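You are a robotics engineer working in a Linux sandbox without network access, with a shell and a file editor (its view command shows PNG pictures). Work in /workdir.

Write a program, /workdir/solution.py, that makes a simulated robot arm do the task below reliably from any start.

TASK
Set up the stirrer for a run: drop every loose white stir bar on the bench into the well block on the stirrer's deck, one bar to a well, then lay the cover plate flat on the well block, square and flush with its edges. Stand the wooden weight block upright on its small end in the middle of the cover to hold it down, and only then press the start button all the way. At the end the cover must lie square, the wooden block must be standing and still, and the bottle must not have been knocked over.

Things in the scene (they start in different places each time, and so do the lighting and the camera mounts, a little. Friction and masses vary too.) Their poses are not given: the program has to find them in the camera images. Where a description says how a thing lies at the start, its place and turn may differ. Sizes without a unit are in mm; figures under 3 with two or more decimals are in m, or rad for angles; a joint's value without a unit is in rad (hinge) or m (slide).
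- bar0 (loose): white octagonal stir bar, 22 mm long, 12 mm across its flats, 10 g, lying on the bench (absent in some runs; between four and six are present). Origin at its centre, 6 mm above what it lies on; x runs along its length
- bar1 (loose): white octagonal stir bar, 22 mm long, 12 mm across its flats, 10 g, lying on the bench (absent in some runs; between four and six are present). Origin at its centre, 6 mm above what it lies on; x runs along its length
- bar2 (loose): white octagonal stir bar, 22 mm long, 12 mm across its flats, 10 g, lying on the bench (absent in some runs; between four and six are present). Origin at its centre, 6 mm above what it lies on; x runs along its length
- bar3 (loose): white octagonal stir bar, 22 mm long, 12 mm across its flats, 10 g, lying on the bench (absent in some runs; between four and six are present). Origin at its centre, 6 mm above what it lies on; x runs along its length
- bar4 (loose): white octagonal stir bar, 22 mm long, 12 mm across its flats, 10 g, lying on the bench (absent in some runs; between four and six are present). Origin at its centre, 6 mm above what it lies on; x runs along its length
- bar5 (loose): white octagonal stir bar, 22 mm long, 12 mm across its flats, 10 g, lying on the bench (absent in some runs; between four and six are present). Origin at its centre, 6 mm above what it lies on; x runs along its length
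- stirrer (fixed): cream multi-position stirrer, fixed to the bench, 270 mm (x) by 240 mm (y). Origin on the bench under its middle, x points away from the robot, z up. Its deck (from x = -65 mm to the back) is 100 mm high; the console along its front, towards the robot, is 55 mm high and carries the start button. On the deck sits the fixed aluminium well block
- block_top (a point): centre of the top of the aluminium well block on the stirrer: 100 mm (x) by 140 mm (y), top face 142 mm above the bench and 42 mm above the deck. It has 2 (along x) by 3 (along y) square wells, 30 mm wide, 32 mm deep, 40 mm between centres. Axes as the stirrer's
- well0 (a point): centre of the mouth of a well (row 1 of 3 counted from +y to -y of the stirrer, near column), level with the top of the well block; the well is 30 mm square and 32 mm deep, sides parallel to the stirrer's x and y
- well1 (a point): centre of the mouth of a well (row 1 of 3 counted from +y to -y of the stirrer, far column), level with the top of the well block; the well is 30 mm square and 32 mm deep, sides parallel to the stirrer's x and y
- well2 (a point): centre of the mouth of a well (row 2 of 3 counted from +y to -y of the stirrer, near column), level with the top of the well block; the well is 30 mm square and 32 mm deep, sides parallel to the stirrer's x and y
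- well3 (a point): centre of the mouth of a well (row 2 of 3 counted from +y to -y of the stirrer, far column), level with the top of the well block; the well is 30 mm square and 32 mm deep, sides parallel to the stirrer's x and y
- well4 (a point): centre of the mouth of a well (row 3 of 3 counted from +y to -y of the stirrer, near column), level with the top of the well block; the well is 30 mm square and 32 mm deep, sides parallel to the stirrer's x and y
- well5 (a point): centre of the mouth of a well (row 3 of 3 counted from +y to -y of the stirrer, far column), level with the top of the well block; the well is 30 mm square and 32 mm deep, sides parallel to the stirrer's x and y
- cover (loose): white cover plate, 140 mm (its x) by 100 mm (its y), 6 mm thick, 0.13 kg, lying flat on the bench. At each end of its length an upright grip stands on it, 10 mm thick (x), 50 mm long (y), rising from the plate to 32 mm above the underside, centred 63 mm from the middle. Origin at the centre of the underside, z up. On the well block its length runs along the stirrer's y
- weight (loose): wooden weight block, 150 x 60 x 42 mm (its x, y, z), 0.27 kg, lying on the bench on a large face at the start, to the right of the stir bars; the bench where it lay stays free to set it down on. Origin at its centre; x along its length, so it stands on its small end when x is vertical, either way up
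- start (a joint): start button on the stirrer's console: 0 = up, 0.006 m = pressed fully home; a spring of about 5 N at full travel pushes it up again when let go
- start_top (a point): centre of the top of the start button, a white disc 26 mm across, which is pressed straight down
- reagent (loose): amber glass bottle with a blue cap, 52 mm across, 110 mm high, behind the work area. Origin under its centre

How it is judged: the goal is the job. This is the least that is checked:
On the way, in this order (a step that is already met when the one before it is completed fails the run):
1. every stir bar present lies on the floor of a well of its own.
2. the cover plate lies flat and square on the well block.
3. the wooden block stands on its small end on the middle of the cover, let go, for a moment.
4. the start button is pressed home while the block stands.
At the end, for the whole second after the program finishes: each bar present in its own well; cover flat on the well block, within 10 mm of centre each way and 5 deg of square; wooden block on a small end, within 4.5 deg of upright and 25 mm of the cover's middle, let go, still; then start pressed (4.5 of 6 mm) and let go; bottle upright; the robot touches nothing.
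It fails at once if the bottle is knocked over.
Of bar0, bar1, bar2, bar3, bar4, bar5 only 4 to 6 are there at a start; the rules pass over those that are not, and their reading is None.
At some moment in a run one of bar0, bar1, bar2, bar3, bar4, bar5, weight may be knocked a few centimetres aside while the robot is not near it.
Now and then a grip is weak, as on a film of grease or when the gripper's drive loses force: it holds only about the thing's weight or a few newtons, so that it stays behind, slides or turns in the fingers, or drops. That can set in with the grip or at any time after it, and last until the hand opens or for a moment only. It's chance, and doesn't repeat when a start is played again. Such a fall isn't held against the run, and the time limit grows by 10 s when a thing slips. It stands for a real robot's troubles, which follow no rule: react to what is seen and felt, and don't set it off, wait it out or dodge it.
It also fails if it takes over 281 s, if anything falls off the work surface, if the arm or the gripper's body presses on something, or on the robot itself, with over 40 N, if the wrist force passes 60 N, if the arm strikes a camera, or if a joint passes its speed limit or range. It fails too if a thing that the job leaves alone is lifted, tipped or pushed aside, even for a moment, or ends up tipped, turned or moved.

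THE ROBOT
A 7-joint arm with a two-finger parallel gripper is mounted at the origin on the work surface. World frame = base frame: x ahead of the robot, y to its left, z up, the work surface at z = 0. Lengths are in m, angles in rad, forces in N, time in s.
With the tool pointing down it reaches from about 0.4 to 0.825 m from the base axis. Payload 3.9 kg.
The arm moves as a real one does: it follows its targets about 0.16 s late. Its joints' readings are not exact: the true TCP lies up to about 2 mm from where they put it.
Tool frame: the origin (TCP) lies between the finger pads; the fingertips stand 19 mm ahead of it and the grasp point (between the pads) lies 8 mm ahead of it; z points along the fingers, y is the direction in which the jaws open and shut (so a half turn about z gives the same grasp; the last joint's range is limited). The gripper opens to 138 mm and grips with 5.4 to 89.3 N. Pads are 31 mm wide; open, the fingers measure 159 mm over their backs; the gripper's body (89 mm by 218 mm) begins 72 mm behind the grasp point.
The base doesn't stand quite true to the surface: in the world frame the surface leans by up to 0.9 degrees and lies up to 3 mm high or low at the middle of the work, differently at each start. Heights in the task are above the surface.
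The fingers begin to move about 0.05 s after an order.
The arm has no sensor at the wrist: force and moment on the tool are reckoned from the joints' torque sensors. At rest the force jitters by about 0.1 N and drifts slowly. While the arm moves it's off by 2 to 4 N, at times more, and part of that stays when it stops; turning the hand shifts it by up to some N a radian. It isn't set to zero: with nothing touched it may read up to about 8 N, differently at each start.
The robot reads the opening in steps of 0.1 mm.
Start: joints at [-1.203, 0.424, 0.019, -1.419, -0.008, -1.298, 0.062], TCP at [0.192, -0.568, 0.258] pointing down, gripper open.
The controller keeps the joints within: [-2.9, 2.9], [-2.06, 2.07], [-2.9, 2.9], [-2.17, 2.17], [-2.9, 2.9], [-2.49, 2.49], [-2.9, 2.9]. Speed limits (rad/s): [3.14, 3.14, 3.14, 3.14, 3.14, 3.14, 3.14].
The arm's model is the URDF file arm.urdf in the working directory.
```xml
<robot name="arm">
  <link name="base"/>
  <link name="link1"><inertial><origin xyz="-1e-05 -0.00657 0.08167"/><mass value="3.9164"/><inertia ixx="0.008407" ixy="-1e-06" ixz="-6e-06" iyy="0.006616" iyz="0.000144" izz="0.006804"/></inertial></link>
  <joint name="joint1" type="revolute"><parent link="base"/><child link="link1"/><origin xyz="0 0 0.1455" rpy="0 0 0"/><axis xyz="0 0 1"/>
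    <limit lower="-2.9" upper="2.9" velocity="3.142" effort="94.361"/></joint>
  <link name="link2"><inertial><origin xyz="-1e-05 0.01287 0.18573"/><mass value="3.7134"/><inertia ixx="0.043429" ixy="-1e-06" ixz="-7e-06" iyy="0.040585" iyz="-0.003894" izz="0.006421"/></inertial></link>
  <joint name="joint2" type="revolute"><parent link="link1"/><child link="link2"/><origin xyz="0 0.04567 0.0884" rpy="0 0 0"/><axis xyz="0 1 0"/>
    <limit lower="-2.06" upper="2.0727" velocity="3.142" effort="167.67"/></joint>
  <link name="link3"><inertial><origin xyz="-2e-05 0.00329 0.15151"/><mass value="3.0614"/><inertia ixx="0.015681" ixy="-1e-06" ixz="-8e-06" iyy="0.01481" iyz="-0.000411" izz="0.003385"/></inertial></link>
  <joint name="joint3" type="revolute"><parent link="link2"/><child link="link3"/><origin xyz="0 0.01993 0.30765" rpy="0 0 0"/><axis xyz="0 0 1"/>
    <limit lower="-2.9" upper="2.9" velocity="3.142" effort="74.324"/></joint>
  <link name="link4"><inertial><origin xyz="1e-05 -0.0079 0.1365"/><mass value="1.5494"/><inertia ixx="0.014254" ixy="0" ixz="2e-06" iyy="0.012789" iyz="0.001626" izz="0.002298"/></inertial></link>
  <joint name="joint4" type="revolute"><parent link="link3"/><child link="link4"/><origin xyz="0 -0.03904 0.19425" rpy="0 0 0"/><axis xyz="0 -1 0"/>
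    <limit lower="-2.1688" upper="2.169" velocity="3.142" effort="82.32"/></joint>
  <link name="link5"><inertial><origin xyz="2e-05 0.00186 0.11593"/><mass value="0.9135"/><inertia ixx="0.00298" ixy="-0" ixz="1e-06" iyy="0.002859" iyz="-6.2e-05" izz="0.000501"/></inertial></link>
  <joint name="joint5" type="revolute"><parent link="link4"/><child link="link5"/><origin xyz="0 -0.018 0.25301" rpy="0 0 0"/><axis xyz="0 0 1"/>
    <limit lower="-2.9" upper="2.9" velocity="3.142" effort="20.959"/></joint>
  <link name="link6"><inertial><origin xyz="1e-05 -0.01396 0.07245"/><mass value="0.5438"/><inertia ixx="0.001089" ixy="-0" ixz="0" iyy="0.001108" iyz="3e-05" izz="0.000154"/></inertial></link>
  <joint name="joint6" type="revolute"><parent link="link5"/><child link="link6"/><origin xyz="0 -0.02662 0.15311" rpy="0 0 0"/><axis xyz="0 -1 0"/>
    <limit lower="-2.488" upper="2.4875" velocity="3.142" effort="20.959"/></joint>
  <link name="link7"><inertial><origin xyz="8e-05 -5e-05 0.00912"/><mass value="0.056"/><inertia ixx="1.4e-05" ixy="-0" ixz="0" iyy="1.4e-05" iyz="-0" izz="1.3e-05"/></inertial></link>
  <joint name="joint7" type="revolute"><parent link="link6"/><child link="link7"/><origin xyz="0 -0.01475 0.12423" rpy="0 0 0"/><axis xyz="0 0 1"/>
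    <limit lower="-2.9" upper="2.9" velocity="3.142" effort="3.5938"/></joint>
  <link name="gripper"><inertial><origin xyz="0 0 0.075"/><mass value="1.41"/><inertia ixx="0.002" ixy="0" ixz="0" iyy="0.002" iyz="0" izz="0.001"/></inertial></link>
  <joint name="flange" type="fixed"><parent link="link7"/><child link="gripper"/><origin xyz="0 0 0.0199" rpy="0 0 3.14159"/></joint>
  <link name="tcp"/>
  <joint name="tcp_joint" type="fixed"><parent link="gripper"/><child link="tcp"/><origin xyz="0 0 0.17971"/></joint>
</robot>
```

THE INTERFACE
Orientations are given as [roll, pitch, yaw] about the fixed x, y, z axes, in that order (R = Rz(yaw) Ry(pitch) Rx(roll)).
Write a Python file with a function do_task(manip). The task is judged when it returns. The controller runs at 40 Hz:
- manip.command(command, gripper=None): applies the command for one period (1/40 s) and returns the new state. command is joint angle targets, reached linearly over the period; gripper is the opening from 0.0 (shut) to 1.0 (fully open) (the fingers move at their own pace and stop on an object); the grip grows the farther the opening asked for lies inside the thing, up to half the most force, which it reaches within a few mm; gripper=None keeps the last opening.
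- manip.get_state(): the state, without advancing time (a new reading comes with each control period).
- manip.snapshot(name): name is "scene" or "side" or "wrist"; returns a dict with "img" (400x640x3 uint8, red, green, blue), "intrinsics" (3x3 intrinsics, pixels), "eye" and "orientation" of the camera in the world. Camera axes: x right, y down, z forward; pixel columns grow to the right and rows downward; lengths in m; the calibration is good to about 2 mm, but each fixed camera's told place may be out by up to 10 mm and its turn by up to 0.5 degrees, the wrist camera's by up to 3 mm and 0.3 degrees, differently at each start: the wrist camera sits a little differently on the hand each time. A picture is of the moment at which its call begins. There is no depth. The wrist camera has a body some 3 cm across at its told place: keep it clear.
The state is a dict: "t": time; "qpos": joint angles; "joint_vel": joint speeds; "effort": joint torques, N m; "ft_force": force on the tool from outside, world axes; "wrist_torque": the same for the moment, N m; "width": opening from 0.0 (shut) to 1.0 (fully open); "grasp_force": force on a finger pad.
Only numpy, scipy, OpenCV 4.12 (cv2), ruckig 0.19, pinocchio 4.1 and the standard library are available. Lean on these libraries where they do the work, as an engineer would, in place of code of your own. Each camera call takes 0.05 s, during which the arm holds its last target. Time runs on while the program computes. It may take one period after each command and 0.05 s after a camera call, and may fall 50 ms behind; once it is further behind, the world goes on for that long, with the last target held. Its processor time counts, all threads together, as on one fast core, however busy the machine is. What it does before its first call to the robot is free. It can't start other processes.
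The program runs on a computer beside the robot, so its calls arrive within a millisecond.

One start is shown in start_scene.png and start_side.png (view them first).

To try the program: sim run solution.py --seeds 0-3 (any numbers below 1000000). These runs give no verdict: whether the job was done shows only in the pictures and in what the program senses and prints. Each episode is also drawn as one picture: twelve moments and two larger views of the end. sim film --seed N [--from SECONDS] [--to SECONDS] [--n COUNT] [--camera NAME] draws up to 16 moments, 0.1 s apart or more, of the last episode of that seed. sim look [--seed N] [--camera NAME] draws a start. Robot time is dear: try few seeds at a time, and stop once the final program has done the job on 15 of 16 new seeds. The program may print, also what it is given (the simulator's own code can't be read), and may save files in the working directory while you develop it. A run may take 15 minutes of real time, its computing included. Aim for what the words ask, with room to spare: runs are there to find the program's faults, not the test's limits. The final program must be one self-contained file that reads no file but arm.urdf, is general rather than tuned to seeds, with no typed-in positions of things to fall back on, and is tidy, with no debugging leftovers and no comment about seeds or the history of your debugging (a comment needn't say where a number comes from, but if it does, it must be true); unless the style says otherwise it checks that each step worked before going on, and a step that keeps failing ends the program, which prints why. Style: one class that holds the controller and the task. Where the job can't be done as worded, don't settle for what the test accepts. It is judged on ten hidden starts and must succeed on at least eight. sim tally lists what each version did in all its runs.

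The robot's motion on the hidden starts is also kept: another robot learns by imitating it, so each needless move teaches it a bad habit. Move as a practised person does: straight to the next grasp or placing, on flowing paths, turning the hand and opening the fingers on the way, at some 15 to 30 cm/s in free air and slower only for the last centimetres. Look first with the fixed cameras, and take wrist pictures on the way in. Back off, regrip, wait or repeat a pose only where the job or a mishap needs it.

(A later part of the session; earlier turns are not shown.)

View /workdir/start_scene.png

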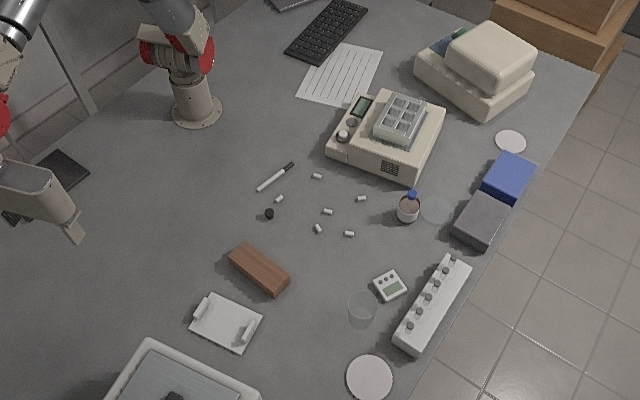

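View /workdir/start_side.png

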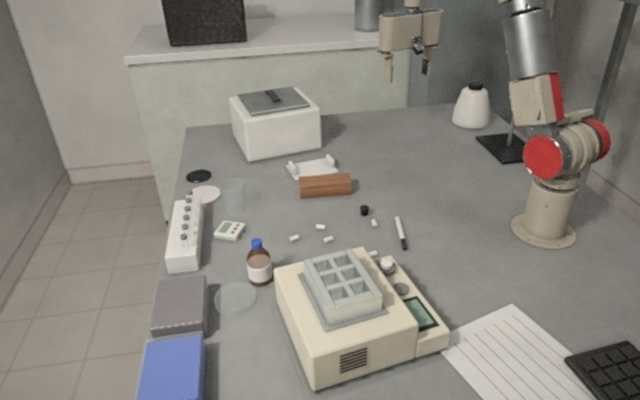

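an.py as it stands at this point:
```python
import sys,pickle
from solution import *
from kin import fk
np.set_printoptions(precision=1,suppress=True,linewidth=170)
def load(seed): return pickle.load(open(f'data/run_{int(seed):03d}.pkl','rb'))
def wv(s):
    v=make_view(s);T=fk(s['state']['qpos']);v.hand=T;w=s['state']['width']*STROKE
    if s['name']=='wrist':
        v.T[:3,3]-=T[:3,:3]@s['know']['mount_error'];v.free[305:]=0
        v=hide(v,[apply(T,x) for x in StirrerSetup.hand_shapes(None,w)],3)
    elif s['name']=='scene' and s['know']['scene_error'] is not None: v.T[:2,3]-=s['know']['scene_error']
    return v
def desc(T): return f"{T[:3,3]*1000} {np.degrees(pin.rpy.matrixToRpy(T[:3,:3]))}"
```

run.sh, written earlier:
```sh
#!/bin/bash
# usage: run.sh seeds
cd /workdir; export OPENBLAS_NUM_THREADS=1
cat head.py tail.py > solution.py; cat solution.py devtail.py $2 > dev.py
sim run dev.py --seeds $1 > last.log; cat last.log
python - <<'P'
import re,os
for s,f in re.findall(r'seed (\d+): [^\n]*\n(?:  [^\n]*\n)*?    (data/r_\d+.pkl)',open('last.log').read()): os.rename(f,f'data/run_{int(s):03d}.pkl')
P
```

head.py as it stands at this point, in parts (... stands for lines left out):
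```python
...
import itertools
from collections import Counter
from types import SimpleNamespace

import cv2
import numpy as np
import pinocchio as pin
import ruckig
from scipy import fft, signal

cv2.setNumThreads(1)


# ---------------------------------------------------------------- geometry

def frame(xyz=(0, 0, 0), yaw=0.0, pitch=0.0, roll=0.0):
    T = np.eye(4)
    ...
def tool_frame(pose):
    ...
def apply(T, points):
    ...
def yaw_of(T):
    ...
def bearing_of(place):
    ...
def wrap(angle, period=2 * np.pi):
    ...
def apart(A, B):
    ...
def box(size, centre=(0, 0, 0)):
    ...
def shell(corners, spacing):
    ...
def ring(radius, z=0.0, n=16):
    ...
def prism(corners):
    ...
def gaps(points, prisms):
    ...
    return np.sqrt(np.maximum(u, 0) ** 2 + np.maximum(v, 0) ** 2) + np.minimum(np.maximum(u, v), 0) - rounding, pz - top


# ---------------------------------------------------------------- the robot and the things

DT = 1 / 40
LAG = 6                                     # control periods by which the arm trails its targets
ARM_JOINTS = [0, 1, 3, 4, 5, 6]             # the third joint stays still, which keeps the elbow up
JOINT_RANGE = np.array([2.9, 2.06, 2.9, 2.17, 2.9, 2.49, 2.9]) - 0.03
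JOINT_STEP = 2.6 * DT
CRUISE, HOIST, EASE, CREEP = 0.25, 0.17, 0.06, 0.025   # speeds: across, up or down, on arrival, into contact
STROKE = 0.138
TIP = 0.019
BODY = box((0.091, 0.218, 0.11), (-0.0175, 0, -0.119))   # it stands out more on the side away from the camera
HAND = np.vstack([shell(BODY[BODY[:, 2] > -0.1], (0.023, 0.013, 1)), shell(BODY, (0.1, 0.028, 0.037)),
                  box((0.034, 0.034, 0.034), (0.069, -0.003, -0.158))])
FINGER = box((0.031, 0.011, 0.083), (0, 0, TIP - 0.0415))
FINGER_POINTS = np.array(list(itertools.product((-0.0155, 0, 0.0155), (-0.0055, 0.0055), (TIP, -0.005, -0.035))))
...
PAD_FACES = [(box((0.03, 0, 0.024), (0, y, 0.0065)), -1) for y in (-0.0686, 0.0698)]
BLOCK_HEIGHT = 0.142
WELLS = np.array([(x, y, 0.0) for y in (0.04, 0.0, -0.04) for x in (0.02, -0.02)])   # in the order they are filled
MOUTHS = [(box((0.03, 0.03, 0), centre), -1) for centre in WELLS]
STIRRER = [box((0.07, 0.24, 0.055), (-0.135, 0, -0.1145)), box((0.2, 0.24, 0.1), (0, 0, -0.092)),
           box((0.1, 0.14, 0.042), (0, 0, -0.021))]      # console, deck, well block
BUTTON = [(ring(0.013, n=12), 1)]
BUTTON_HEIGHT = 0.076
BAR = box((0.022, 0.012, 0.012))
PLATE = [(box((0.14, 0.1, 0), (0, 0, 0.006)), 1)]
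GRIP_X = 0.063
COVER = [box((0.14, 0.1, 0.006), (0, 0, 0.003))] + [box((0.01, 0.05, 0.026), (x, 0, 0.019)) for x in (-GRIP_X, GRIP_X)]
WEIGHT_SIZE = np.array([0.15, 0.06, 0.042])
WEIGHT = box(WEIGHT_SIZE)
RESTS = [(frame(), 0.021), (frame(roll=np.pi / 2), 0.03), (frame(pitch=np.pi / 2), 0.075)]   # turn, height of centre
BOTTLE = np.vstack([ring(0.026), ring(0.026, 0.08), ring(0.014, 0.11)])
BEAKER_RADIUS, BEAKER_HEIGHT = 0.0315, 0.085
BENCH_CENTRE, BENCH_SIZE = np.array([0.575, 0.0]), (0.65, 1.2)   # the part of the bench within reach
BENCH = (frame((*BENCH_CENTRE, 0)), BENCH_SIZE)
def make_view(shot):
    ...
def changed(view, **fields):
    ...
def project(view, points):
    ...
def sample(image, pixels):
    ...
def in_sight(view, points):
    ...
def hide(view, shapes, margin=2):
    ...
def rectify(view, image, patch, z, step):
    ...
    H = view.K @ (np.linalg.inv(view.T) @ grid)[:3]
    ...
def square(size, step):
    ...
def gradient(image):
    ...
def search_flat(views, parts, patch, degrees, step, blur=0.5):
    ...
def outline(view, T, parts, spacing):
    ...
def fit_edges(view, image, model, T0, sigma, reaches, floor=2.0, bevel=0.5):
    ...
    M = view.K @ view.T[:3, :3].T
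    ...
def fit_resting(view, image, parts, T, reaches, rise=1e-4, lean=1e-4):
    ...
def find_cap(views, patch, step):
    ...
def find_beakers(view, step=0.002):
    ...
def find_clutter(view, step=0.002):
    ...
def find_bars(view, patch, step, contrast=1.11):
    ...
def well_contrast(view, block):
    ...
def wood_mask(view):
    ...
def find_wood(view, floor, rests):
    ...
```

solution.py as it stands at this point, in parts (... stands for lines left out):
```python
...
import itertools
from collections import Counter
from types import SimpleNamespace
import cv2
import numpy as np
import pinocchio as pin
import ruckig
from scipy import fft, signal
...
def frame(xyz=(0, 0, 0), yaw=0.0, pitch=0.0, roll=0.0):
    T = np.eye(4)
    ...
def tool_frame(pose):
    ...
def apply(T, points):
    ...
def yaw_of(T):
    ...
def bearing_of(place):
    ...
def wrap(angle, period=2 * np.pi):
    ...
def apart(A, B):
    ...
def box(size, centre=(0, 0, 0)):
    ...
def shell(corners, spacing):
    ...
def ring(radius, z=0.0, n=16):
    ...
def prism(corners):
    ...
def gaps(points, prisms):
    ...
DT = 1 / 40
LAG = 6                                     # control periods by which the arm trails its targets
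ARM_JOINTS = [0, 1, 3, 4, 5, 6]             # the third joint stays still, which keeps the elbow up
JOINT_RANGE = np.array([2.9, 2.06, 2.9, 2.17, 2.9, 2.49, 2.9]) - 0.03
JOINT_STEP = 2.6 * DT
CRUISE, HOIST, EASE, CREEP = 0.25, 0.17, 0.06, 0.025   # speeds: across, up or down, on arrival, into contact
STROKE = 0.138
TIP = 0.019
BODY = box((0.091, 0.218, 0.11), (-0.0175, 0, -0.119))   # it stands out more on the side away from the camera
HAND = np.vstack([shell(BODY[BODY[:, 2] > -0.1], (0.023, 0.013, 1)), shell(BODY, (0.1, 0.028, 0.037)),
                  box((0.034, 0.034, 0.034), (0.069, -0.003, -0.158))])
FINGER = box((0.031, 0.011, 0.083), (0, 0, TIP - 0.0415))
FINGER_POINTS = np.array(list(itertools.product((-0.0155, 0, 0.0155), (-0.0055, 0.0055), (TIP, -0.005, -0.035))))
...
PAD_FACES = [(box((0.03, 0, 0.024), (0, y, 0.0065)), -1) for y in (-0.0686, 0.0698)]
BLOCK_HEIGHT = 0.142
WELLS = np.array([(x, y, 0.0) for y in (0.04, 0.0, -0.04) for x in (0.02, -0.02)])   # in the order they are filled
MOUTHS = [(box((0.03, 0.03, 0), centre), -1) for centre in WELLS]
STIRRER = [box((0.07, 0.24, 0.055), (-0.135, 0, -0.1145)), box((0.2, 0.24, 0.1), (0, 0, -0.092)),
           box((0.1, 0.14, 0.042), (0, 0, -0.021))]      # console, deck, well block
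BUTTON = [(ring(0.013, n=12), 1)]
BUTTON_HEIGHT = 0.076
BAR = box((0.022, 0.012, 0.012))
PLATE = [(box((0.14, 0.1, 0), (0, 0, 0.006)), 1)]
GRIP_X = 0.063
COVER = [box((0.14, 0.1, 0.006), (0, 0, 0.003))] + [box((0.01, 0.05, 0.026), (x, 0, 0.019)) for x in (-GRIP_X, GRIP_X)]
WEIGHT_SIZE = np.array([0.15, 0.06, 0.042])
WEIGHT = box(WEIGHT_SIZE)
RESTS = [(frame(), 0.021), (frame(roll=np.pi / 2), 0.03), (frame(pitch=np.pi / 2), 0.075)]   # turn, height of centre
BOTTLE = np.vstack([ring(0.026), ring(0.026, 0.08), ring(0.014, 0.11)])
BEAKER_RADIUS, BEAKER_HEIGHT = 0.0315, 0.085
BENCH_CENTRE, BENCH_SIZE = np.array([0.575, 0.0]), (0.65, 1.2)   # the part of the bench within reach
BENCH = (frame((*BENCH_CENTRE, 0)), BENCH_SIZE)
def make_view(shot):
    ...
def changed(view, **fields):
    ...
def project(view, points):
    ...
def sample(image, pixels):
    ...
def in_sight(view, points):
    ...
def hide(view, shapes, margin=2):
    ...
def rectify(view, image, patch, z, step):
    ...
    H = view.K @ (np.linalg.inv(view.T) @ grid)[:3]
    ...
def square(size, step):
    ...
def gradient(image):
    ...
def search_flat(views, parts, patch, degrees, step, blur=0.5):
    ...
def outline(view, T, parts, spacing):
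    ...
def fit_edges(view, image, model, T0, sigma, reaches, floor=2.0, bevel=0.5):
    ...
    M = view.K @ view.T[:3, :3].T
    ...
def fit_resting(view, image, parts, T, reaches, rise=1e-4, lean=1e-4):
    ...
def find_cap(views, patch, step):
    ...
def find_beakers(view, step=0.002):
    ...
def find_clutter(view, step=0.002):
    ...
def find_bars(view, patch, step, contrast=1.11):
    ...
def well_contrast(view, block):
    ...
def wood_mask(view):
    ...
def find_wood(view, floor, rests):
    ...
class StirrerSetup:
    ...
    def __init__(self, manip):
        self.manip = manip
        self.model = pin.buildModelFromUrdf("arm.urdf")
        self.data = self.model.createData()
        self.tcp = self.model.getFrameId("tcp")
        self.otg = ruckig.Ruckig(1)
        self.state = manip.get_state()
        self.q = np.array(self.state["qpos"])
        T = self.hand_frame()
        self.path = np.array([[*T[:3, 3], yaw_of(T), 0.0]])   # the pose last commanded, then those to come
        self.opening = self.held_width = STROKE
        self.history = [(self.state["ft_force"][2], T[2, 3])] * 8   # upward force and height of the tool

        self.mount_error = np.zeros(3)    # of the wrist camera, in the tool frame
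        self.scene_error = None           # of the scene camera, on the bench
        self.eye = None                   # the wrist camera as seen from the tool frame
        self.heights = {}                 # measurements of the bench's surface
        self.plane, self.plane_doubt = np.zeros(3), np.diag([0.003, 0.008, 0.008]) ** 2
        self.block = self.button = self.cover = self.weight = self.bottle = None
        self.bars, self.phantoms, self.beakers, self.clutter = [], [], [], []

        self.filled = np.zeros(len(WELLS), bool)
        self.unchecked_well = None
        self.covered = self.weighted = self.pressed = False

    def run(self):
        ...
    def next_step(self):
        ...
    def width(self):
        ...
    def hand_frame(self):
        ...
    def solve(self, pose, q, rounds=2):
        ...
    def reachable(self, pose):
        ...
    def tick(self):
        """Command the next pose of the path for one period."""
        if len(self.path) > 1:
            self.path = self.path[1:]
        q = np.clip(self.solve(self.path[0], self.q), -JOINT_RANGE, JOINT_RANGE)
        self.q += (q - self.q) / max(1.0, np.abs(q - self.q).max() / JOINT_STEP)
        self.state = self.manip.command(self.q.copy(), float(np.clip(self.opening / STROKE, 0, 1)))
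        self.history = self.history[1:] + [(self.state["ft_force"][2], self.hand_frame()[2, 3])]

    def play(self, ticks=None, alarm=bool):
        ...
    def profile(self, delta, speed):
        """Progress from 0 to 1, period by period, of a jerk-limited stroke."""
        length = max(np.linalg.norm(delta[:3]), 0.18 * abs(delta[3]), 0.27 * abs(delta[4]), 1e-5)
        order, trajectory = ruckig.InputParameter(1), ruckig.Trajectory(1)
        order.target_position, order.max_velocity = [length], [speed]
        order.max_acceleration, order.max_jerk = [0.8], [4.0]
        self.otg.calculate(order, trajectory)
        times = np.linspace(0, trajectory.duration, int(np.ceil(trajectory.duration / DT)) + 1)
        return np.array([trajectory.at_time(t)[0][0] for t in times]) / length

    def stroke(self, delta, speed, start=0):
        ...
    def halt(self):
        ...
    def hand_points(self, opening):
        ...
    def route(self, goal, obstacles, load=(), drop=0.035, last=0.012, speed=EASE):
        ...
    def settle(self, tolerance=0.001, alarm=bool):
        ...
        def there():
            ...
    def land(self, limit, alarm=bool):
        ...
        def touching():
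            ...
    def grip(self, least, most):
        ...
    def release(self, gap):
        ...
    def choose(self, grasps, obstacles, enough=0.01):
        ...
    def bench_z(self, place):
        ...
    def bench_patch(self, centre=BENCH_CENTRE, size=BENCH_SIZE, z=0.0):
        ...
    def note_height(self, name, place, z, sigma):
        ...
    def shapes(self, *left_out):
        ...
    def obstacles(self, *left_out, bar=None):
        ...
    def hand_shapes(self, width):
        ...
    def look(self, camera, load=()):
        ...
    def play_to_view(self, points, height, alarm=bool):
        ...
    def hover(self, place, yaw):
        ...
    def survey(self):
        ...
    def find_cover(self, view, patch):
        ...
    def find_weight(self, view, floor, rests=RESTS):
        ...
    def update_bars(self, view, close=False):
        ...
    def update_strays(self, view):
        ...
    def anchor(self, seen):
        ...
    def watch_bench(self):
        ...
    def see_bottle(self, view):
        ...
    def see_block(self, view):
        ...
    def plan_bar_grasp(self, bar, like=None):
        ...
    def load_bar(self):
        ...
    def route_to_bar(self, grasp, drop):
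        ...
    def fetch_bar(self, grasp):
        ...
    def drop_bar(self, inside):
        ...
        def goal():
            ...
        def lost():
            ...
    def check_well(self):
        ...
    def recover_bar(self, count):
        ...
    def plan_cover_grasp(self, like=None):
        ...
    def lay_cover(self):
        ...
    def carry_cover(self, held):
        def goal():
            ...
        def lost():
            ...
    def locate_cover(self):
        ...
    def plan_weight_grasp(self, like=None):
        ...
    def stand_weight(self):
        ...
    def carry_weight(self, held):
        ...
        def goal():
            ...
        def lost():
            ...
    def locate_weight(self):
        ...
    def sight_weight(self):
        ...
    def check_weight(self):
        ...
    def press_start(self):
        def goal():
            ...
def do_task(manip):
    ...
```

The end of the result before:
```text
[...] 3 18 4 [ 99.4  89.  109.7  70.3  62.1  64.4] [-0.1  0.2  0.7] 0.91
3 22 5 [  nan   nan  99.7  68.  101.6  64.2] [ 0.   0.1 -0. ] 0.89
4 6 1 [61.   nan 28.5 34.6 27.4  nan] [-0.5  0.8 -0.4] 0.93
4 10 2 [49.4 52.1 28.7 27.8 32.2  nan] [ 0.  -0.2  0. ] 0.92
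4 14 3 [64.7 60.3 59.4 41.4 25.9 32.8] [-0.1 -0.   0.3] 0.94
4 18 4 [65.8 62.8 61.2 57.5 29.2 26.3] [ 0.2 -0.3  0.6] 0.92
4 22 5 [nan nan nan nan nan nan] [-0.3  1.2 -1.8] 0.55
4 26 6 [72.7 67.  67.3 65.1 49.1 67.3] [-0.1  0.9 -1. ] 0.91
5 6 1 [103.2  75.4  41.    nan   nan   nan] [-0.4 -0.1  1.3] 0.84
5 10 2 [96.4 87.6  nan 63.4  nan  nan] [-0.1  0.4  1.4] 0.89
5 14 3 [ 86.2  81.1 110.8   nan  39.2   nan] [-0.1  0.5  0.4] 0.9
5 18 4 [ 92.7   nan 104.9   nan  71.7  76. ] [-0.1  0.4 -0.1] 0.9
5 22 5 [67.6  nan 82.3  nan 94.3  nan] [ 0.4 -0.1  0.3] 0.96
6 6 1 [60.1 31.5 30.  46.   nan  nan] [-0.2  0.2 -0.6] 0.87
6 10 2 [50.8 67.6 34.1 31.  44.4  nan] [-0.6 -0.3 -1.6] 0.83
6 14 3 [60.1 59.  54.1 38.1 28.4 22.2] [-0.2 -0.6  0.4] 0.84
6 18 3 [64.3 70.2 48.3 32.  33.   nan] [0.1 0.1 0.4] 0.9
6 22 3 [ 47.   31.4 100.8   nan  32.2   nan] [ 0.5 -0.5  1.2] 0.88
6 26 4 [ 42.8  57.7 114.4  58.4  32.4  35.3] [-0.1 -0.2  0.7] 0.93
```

```bash
cd /workdir; export OPENBLAS_NUM_THREADS=1; cat > id.py <<'E'
from an import *
np.set_printoptions(precision=4)
def series(sd):
    C=load(sd)['cmd'];t=np.array([c[2]['t'] for c in C]);Q=np.array([c[0] for c in C]);M=np.array([c[2]['qpos'] for c in C])
    tt=np.arange(t[0],t[-1],.025);idx=np.searchsorted(t,tt+.006)-1
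    return tt,Q[idx],np.array([np.interp(tt,t,M[:,j]) for j in range(7)]).T
if __name__=='__main__':
  im=np.full((1500,1900,3),255,np.uint8)
  tt,U,M=series(3)
  for n,j in enumerate(ARM_JOINTS):
    u=U[:,j];v=np.gradient(u,.025);e=M[:,j]-np.interp(tt-.15,tt,u);y=125+250*n
    cv2.line(im,(0,y),(1900,y),(200,200,200));X=(tt-26)*100
    cv2.polylines(im,[np.c_[X,y-e*7000].astype(np.int32)],False,(0,0,255));cv2.polylines(im,[np.c_[X,y-np.interp(tt-.15,tt,v)*150].astype(np.int32)],False,(255,0,0))
  cv2.imwrite('m.png',im)
  for sd in(3,4,5,6):
    tt,U,M=series(sd)
    for j in ARM_JOINTS:
        u=U[:,j];us=signal.savgol_filter(u,7,3);best=None
        for v0 in(.005,.02,.05,.1):
          for tau in (.0,.6,.8,.9):
            d=np.interp(tt-.15,tt,us);v=np.gradient(d,.025);a=np.gradient(signal.savgol_filter(v,7,2),.025);f=signal.lfilter([1-tau],[1,-tau],np.tanh(v/v0))
            A=np.c_[v,a,f];e=M[:,j]-d;c=np.linalg.lstsq(A[40:],e[40:],rcond=None)[0];res=np.std((e-A@c)[40:])
            if best is None or res<best[0]: best=(res,v0,tau,c)
        print(sd,j,f'{np.std(e[40:]):.4f}',np.round(best[0],4),best[1:])
E
python id.py
```

View /workdir/m.png

```text
3 0 0.0045 0.0044 (0.1, 0.0, array([ 0.0062, -0.0002, -0.0034]))
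3 1 0.0044 0.003 (0.1, 0.6, array([ 0.0085,  0.0011, -0.0064]))
3 3 0.0052 0.0028 (0.05, 0.8, array([ 0.0094,  0.002 , -0.0068]))
3 4 0.0040 0.003 (0.005, 0.9, array([ 0.0021,  0.0026, -0.0026]))
3 5 0.0040 0.0027 (0.1, 0.8, array([ 0.0054,  0.0029, -0.0024]))
3 6 0.0052 0.0028 (0.1, 0.9, array([ 0.0116,  0.0023, -0.0022]))
4 0 0.0035 0.003 (0.1, 0.9, array([-0.0162,  0.0007,  0.0072]))
4 1 0.0051 0.0028 (0.1, 0.6, array([ 0.0053,  0.0011, -0.0074]))
4 3 0.0064 0.0026 (0.05, 0.8, array([-0.0044,  0.0025, -0.0057]))
4 4 0.0045 0.0024 (0.02, 0.9, array([-0.0065,  0.004 , -0.005 ]))
4 5 0.0060 0.0039 (0.1, 0.9, array([-0.0064,  0.0029, -0.0024]))
4 6 0.0036 0.0019 (0.02, 0.8, array([-0.002 ,  0.0025, -0.0012]))
5 0 0.0038 0.0037 (0.1, 0.0, array([ 0.0072, -0.0002, -0.0025]))
5 1 0.0048 0.003 (0.1, 0.6, array([ 0.0092,  0.0011, -0.0073]))
5 3 0.0061 0.0036 (0.1, 0.8, array([ 0.0113,  0.002 , -0.0096]))
5 4 0.0048 0.0033 (0.02, 0.9, array([ 0.0054,  0.0041, -0.0057]))
5 5 0.0053 0.004 (0.1, 0.9, array([ 0.0063,  0.0025, -0.0046]))
5 6 0.0045 0.0034 (0.1, 0.9, array([ 0.002 ,  0.0021, -0.0012]))
6 0 0.0041 0.004 (0.1, 0.9, array([-0.0049, -0.0003,  0.0025]))
6 1 0.0046 0.0024 (0.1, 0.6, array([ 0.0057,  0.0013, -0.0067]))
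6 3 0.0061 0.0034 (0.1, 0.8, array([ 0.0084,  0.0021, -0.0087]))
6 4 0.0035 0.0024 (0.02, 0.9, array([ 0.0098,  0.005 , -0.0061]))
6 5 0.0052 0.0041 (0.1, 0.9, array([ 0.0058,  0.0024, -0.0044]))
6 6 0.0047 0.0034 (0.005, 0.9, array([ 0.004 ,  0.002 , -0.0013]))
```

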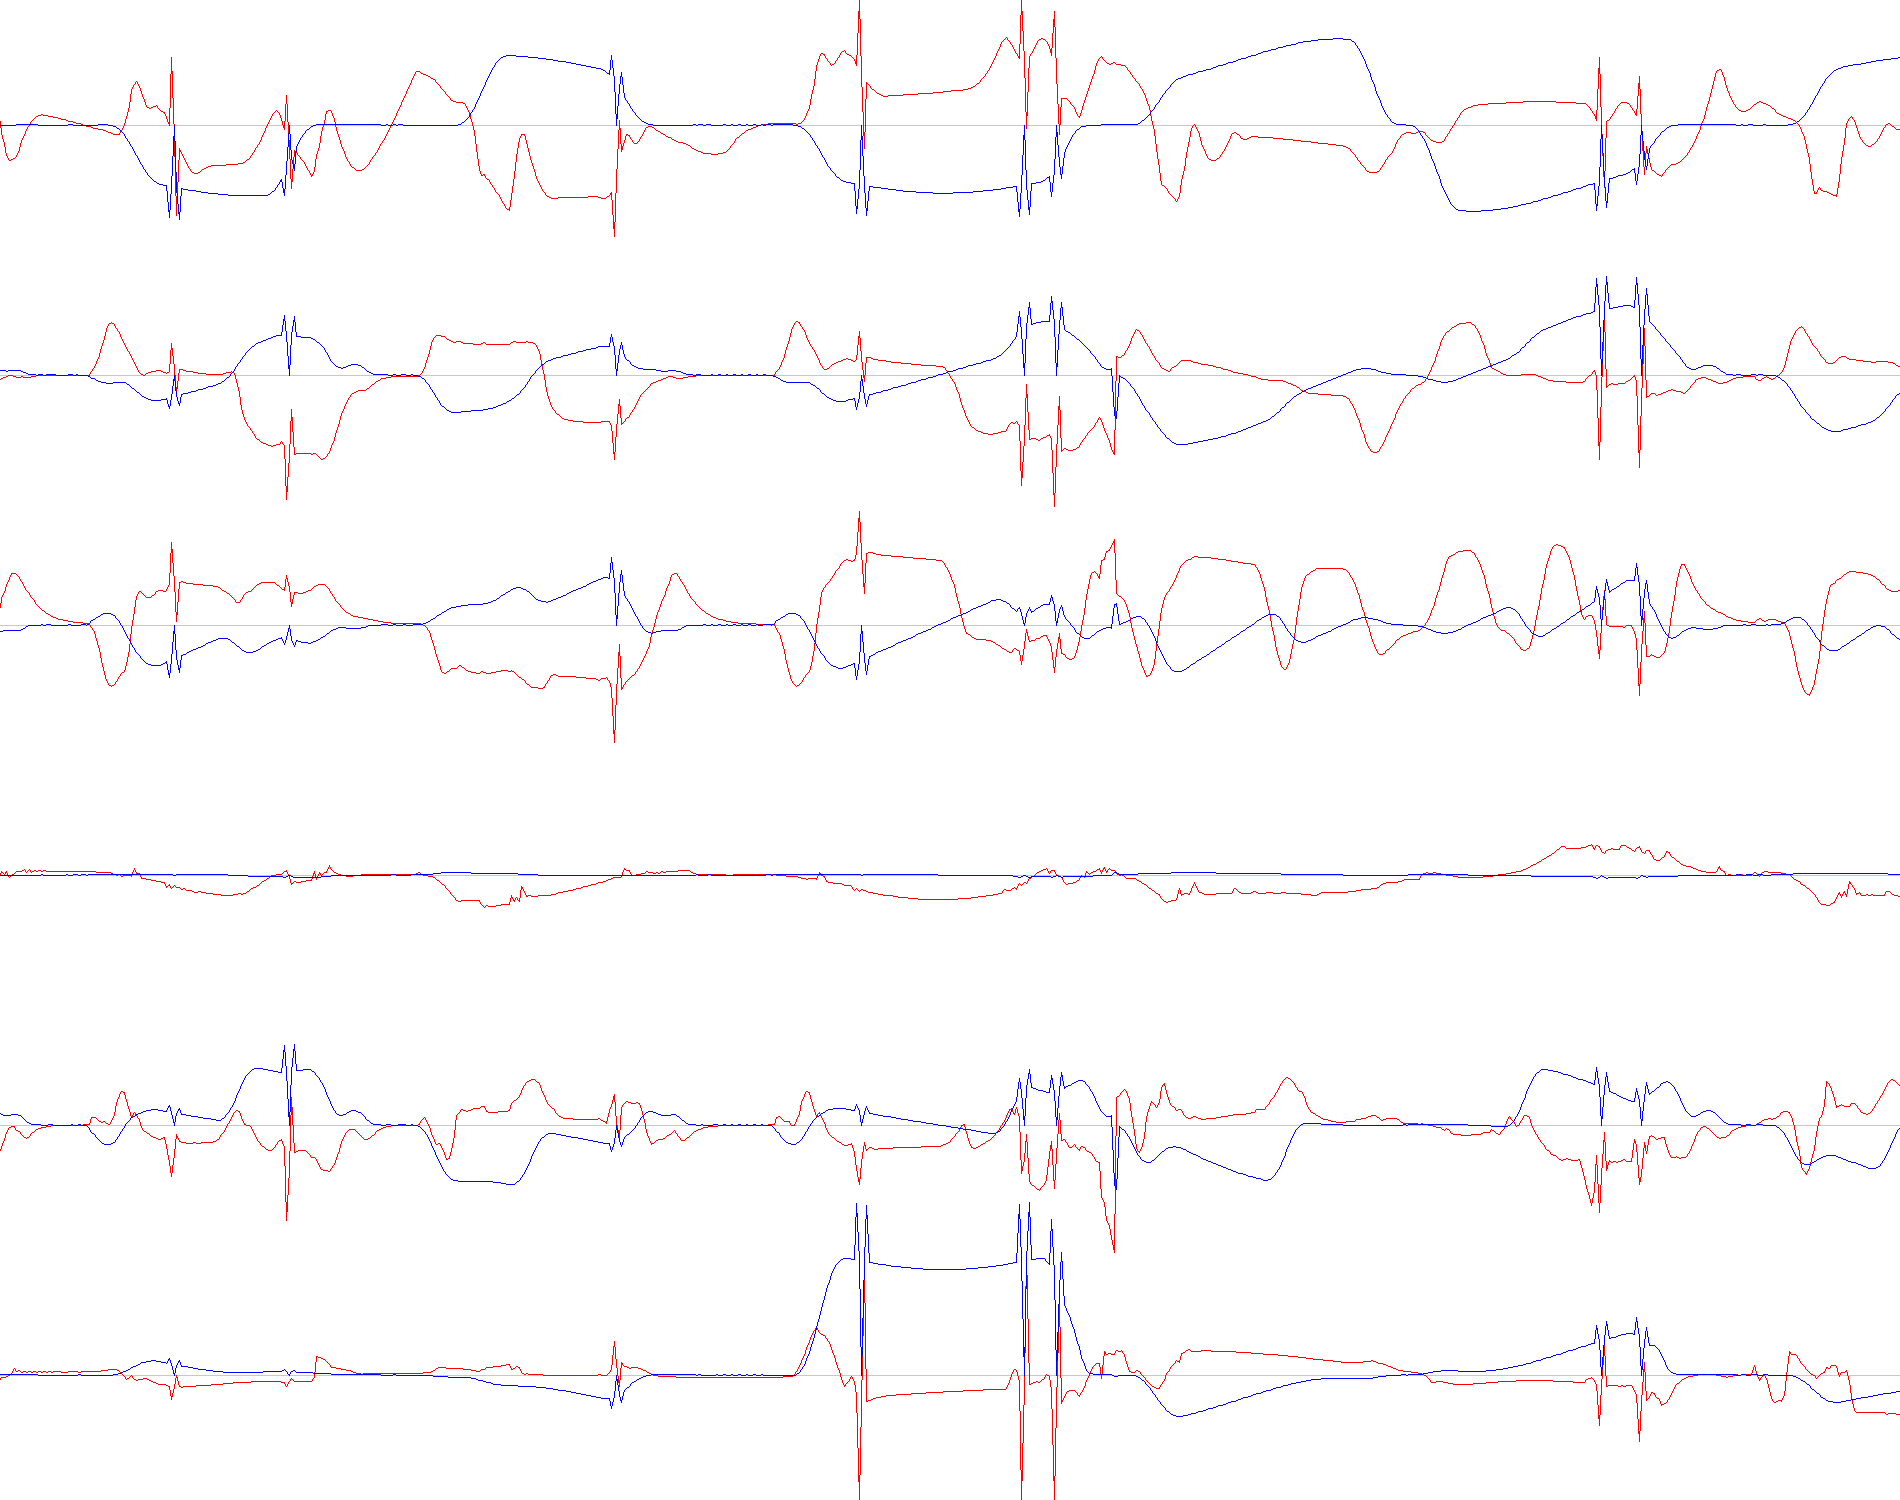

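```bash
cd /workdir; export OPENBLAS_NUM_THREADS=1; python - <<'E'
s=open('tail.py').read()
s=s.replace('''        self.state = self.manip.command(self.q.copy(), float(np.clip(self.opening / STROKE, 0, 1)))
''','''        # Friction holds the joints back by up to 0.01 rad beyond their lag: lead them by most of what it took lately.
        times, targets = zip(*self.sent)
        due = interpolate.make_interp_spline(times, targets, k=1)(np.maximum(self.state["t"] - RESPONSE, times[0]))
        self.trim += 0.5 * (self.gain * np.clip(due.mean(0) - self.state["qpos"], -0.014, 0.014) - self.trim)
        self.state = self.manip.command(self.q + self.trim, float(np.clip(self.opening / STROKE, 0, 1)))
        t = self.state["t"]
        self.sent = self.sent[-24:] + [(t - 0.99 * DT, targets[-1]), (t, self.q + self.trim)]
''')
s=s.replace('''        T = self.hand_frame()
        self.path = np.array''','''        self.sent = [(self.state["t"] - age, self.q.copy()) for age in (1, 0)]   # the latest joint targets and their times
        self.trim = np.zeros(7); self.gain = 0.7
        T = self.hand_frame()
        self.path = np.array''')
open('tail.py','w').write(s)
s=open('head.py').read()
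s=s.replace("from scipy import fft, signal","from scipy import fft, interpolate, signal").replace("ARM_JOINTS =","RESPONSE = np.linspace(0.07, 0.24, 6)       # the joints follow about the mean of their targets of these ages\nARM_JOINTS =",1)
open('head.py','w').write(s)
E
cat > trk.py <<'E'


def _run(self):
    self.survey(); self.opening=.03
    obs=self.obstacles()[:1]
    self.route((.55,.05,.27,0,0),obs,drop=0,last=0);self.settle()
    for gain in (0,.55,.8):
        self.gain=gain
        for g in ((.48,-.33,.15,-1.2,0),(.66,-.1,.15,.6,0),(.42,-.1,.15,1.2,0)):
            self.route(g,obs);out=[];L=[]
            for k in range(len(self.path)+16):
                self.tick();L.append(self.hand_frame()[:3,3]-g[:3])
            L=np.array(L)*1000;lat=np.hypot(L[:,0],L[:,1])
            print(gain,'lat at h',[round(float(lat[np.argmax(L[:,2]<h)]),1) for h in(30,20,10,5,2)],'tail',np.linalg.norm(L[-17::3],axis=1).round(1),'minz',L[:,2].min().round(1))
            self.route((.58,.15,.29,0,0),obs,drop=.012,last=.006);L=[]
            for k in range(len(self.path)+16):
                self.tick();L.append(self.hand_frame()[:3,3]-(.58,.15,.29))
            L=np.array(L)*1000;print('      well tail',np.linalg.norm(L[-17::3],axis=1).round(1),'minz',L[-30:,2].min().round(1))
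StirrerSetup.run=_run
E
cp data/run_003.pkl data/old_003.pkl; ./run.sh 3 trk.py; mv data/run_003.pkl data/trk.pkl; cp data/old_003.pkl data/run_003.pkl
```

```text
seed 3: ran (54.78 s, 0.06 s of it while the program computed)
  peaks (forces smoothed over 0.04 s; joint_speed as a share of its limit): {'wrist_N': 5.58, 'joint_speed': 0.48}
  printed:
    0 lat at h [7.8, 1.6, 4.2, 1.7, 0.9] tail [2.5 1.3 1.5 2.4 3.5 4.2] minz 0.0
          well tail [5.1 3.  2.  1.3 0.9 0.7] minz 0.4
    0 lat at h [7.3, 1.9, 4.5, 1.7, 0.1] tail [1.9 1.1 1.4 1.  0.5 0.2] minz 0.0
          well tail [1.7 0.9 0.7 0.7 0.8 0.8] minz -0.1
    0 lat at h [5.5, 2.1, 3.4, 1.6, 0.8] tail [2.7 1.2 0.8 0.6 0.5 0.4] minz 0.0
          well tail [4.  4.1 3.7 2.3 1.6 1.1] minz 0.8
    0.55 lat at h [9.5, 4.7, 11.2, 6.3, 2.4] tail [1.8 1.3 2.7 2.9 1.7 0.1] minz -0.1
          well tail [4.2 1.7 1.2 1.1 1.1 1.1] minz -0.5
    0.55 lat at h [6.1, 0.5, 7.6, 1.6, 2.6] tail [3.  5.4 3.8 2.  0.2 1.7] minz 0.0
          well tail [3.6 2.4 2.  1.7 1.7 1.7] minz 1.6
    0.55 lat at h [5.5, 1.9, 7.1, 2.8, 0.5] tail [1.6 1.2 1.9 1.2 0.5 0.1] minz -0.1
          well tail [6.8 4.6 2.5 1.8 1.8 1.8] minz -0.3
    0.8 lat at h [8.6, 4.1, 14.2, 6.6, 1.5] tail [0.9 3.6 5.9 5.7 3.  0.2] minz -0.1
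          well tail [7.6 4.  1.2 4.7 7.7 8.3] minz -1.3
    0.8 lat at h [6.6, 0.6, 10.2, 2.4, 2.9] tail [4.7 7.7 4.8 1.5 1.9 5.4] minz -0.1
          well tail [5.4 4.6 4.4 4.1 3.5 0.9] minz -0.1
    0.8 lat at h [4.1, 1.0, 7.6, 3.9, 1.1] tail [1.3 1.7 3.  3.6 2.1 0.4] minz -0.1
          well tail [8.1 5.  2.9 2.7 2.6 2.3] minz -0.7
    plane [0. 0. 0.] 0 filled 0
    weak []
    data/r_1799221257384573323.pkl
seed 3 drawn, picture: /workdir/pics/film_36_3.png
1 run
```

```bash
cd /workdir; export OPENBLAS_NUM_THREADS=1; python - <<'E'
s=open('tail.py').read()
a=s.index("        # Friction holds");b=s.index("        self.history = self.history[1:]")
s=s[:a]+"        self.state = self.manip.command(self.q.copy(), float(np.clip(self.opening / STROKE, 0, 1)))\n"+s[b:]
a=s.index("        self.sent = [");b=s.index("        T = self.hand_frame()\n        self.path")
s=s[:a]+s[b:]
s=s.replace("[0.8], [4.0]","[ACCELERATION], [JERK]")
open('tail.py','w').write(s)
s=open('head.py').read()
s=s.replace("from scipy import fft, interpolate, signal","from scipy import fft, signal").replace("RESPONSE = np.linspace(0.07, 0.24, 6)       # the joints follow about the mean of their targets of these ages\n","").replace("STROKE = 0.138","ACCELERATION, JERK = 0.8, 4.0\nSTROKE = 0.138")
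open('head.py','w').write(s)
s=open('trk.py').read()
s=s.replace("for gain in (0,.55,.8):\n        self.gain=gain","global ACCELERATION,JERK\n    for gain in ((.06,.8,4.),(.06,.5,2.),(.085,.6,3.)):\n        dr,ACCELERATION,JERK=gain").replace("self.route(g,obs)","self.route(g,obs,drop=dr)")
open('trk.py','w').write(s)
E
./run.sh 3 trk.py; cp data/old_003.pkl data/run_003.pkl
```

```text
seed 3: ran (59.98 s, 0.15 s of it while the program computed)
  peaks (forces smoothed over 0.04 s; joint_speed as a share of its limit): {'wrist_N': 4.04, 'joint_speed': 0.47}
  printed:
    (0.06, 0.8, 4.0) lat at h [3.7, 1.9, 5.9, 5.8, 4.0] tail [5.2 2.7 0.6 2.8 3.9 2.4] minz 0.2
          well tail [5.1 3.1 2.1 1.5 1.1 0.8] minz 0.4
    (0.06, 0.8, 4.0) lat at h [1.8, 1.6, 1.2, 2.2, 2.2] tail [3.  2.2 1.9 1.6 1.2 0.8] minz 0.2
          well tail [1.7 0.8 0.5 0.4 0.4 0.4] minz -0.1
    (0.06, 0.8, 4.0) lat at h [0.9, 1.7, 0.4, 0.4, 0.5] tail [2.6 1.2 0.8 0.6 0.5 0.5] minz 0.1
          well tail [3.4 3.5 3.4 2.2 1.6 1.1] minz 0.8
    (0.06, 0.5, 2.0) lat at h [2.6, 1.3, 0.4, 0.2, 0.3] tail [1.1 0.5 0.3 0.3 0.2 0.3] minz 0.1
          well tail [2.6 1.6 1.1 0.7 0.4 0.3] minz 0.2
    (0.06, 0.5, 2.0) lat at h [4.6, 3.3, 0.5, 2.8, 4.5] tail [5.1 5.2 3.6 2.5 1.7 1. ] minz 0.0
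          well tail [2.3 1.6 1.2 1.1 1.  0.9] minz 0.9
    (0.06, 0.5, 2.0) lat at h [0.9, 1.2, 1.2, 0.6, 0.3] tail [1.2 0.4 0.2 0.1 0.1 0.1] minz 0.0
          well tail [4.2 2.6 1.8 1.2 0.8 0.5] minz 0.3
    (0.085, 0.6, 3.0) lat at h [1.1, 2.0, 0.6, 1.2, 0.3] tail [1.7 0.9 0.7 0.6 0.7 0.6] minz 0.1
          well tail [4.1 2.4 1.5 1.  0.7 0.4] minz 0.3
    (0.085, 0.6, 3.0) lat at h [2.6, 2.4, 1.7, 0.3, 0.8] tail [1.7 1.8 2.6 3.6 3.1 2.6] minz 0.1
          well tail [2.3 1.3 0.9 0.7 0.6 0.5] minz 0.5
    (0.085, 0.6, 3.0) lat at h [1.7, 0.6, 0.5, 0.6, 0.3] tail [1.8 0.7 0.4 0.4 0.3 0.3] minz 0.0
          well tail [4.5 3.9 2.6 1.8 1.2 0.9] minz 0.5
    plane [0. 0. 0.] 0 filled 0
    weak []
    data/r_1799221363318082403.pkl
seed 3 drawn, picture: /workdir/pics/film_37_3.png
1 run
```

```bash
cd /workdir; export OPENBLAS_NUM_THREADS=1; cat > b8.py <<'E'
from an import *
rows=[]
for sd in (3,4,5,6):
    r=load(sd);row=[]
    for i,s in enumerate(r['shots']):
        if s['name']=='wrist' and s['who'] in('check_well',):
            v=wv(s);B=s['know']['block'];im=rectify(v,s['img'],(B,(.09,.13)),-.024,.0003)[0];row.append(np.clip(im*1.4,0,255).astype(np.uint8))
    rows.append(np.hstack(row+[row[0]*0]*(6-len(row))))
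cv2.imwrite('m.png',np.vstack(rows)[...,::-1])
E
python b8.py
```

View /workdir/m.png

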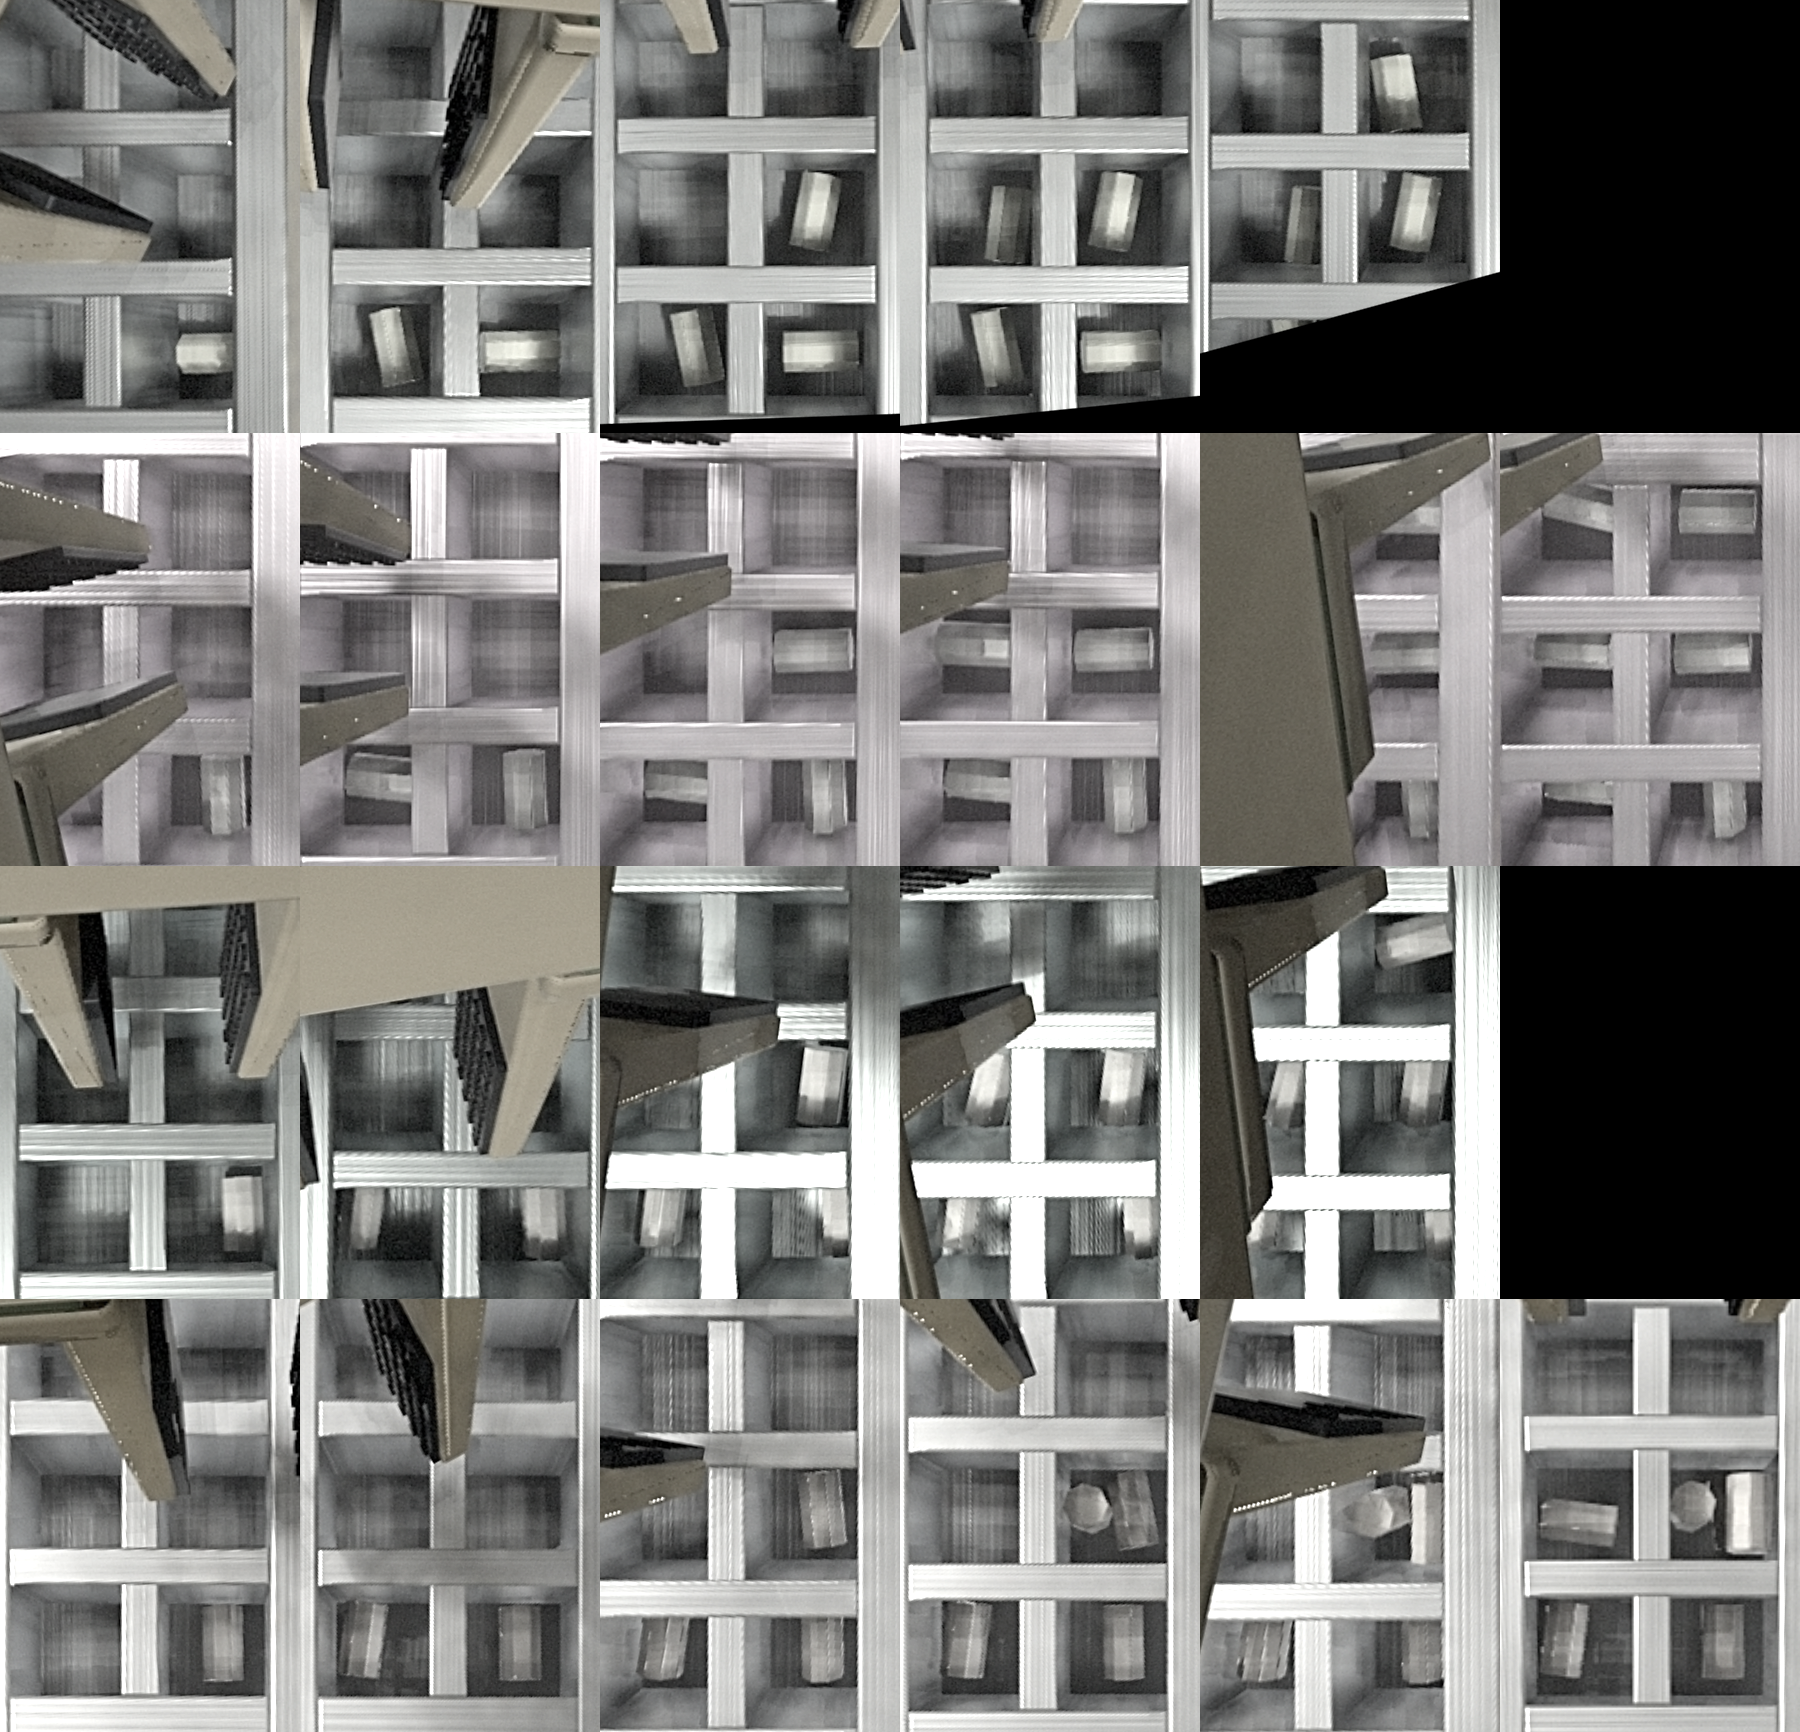

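```bash
cd /workdir; export OPENBLAS_NUM_THREADS=1; cat > b9.py <<'E'
from an import *
def feats(view,block):
    across = np.linspace(-0.0135, 0.0135, 24)
    floor = np.array(list(itertools.product(across, across, [-0.024])))
    eye = apply(np.linalg.inv(block), view.T[:3, 3])
    warm=cv2.blur(view.warm,(7,7));g=np.abs(gradient(cv2.GaussianBlur(np.log(view.grey+10),(0,0),1.2))).astype(np.float32)
    ref=project(view,apply(block,np.array([(x,y,0) for x in(-.042,0,.042) for y in np.linspace(-.06,.06,13)])));ref=np.median(sample(warm,ref)[sample(view.free,ref)==255])
    out=[]
    for k, well in enumerate(WELLS):
        at_mouth = floor + (eye - well - floor) * 0.024 / (eye[2] + 0.024)
        pixels = project(view, apply(block, well + floor))
        shown = (np.abs(at_mouth[:, :2]).max(1) < 0.013) & (sample(view.free, pixels) == 255)
        out.append((np.percentile(sample(warm,pixels)[shown],88)-ref,100*np.percentile(sample(g,pixels)[shown],92),shown.mean()) if shown.mean()>.35 else None)
    return out
F=[];E=[]
for sd in sys.argv[1:]:
    r=load(sd)
    for i,s in enumerate(r['shots']):
        if s['name']=='wrist' and s['who'] in('check_well',):
            n=s['know']['filled'].sum()
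            for k,f in enumerate(feats(wv(s),s['know']['block'])):
                if f: (F if k<n else E).append((*f,int(sd),i,k))
F=np.array(F);E=np.array(E)
for nm,X,o in(('full',F,1),('empty',E,-1)):
    print(nm,len(X),np.percentile(X[:,:2],[0,5,25,50,75,95,100],axis=0).T);print(X[np.argsort(o*(X[:,0]+X[:,1]))[:6]])
E
python b9.py 3 4 5 6
```

```text
full 55 [[ 0.7  0.8  1.   3.2  4.4  4.9  5.3]
 [11.8 12.1 14.2 15.4 18.8 22.  30.6]]
[[ 0.8 11.9  0.7  4.  10.   0. ]
 [ 0.9 11.8  0.6  4.   6.   0. ]
 [ 0.8 12.2  0.6  4.  18.   3. ]
 [ 0.7 13.1  0.6  4.  14.   0. ]
 [ 0.7 13.6  0.6  4.  18.   0. ]
 [ 1.  13.8  0.5  4.  26.   5. ]]
empty 40 [[-1.4 -1.  -0.5 -0.2  0.2  0.8  0.9]
 [ 3.7  4.   5.8  7.3  8.5 10.  13.3]]
[[-0.7 13.3  0.5  3.  10.   2. ]
 [-0.1 10.   0.6  3.  18.   4. ]
 [-0.2 10.1  0.4  4.  14.   3. ]
 [-0.1  9.8  0.5  5.   6.   2. ]
 [-0.3  9.6  0.7  6.  10.   2. ]
 [-0.4  8.9  0.7  3.  10.   3. ]]
```

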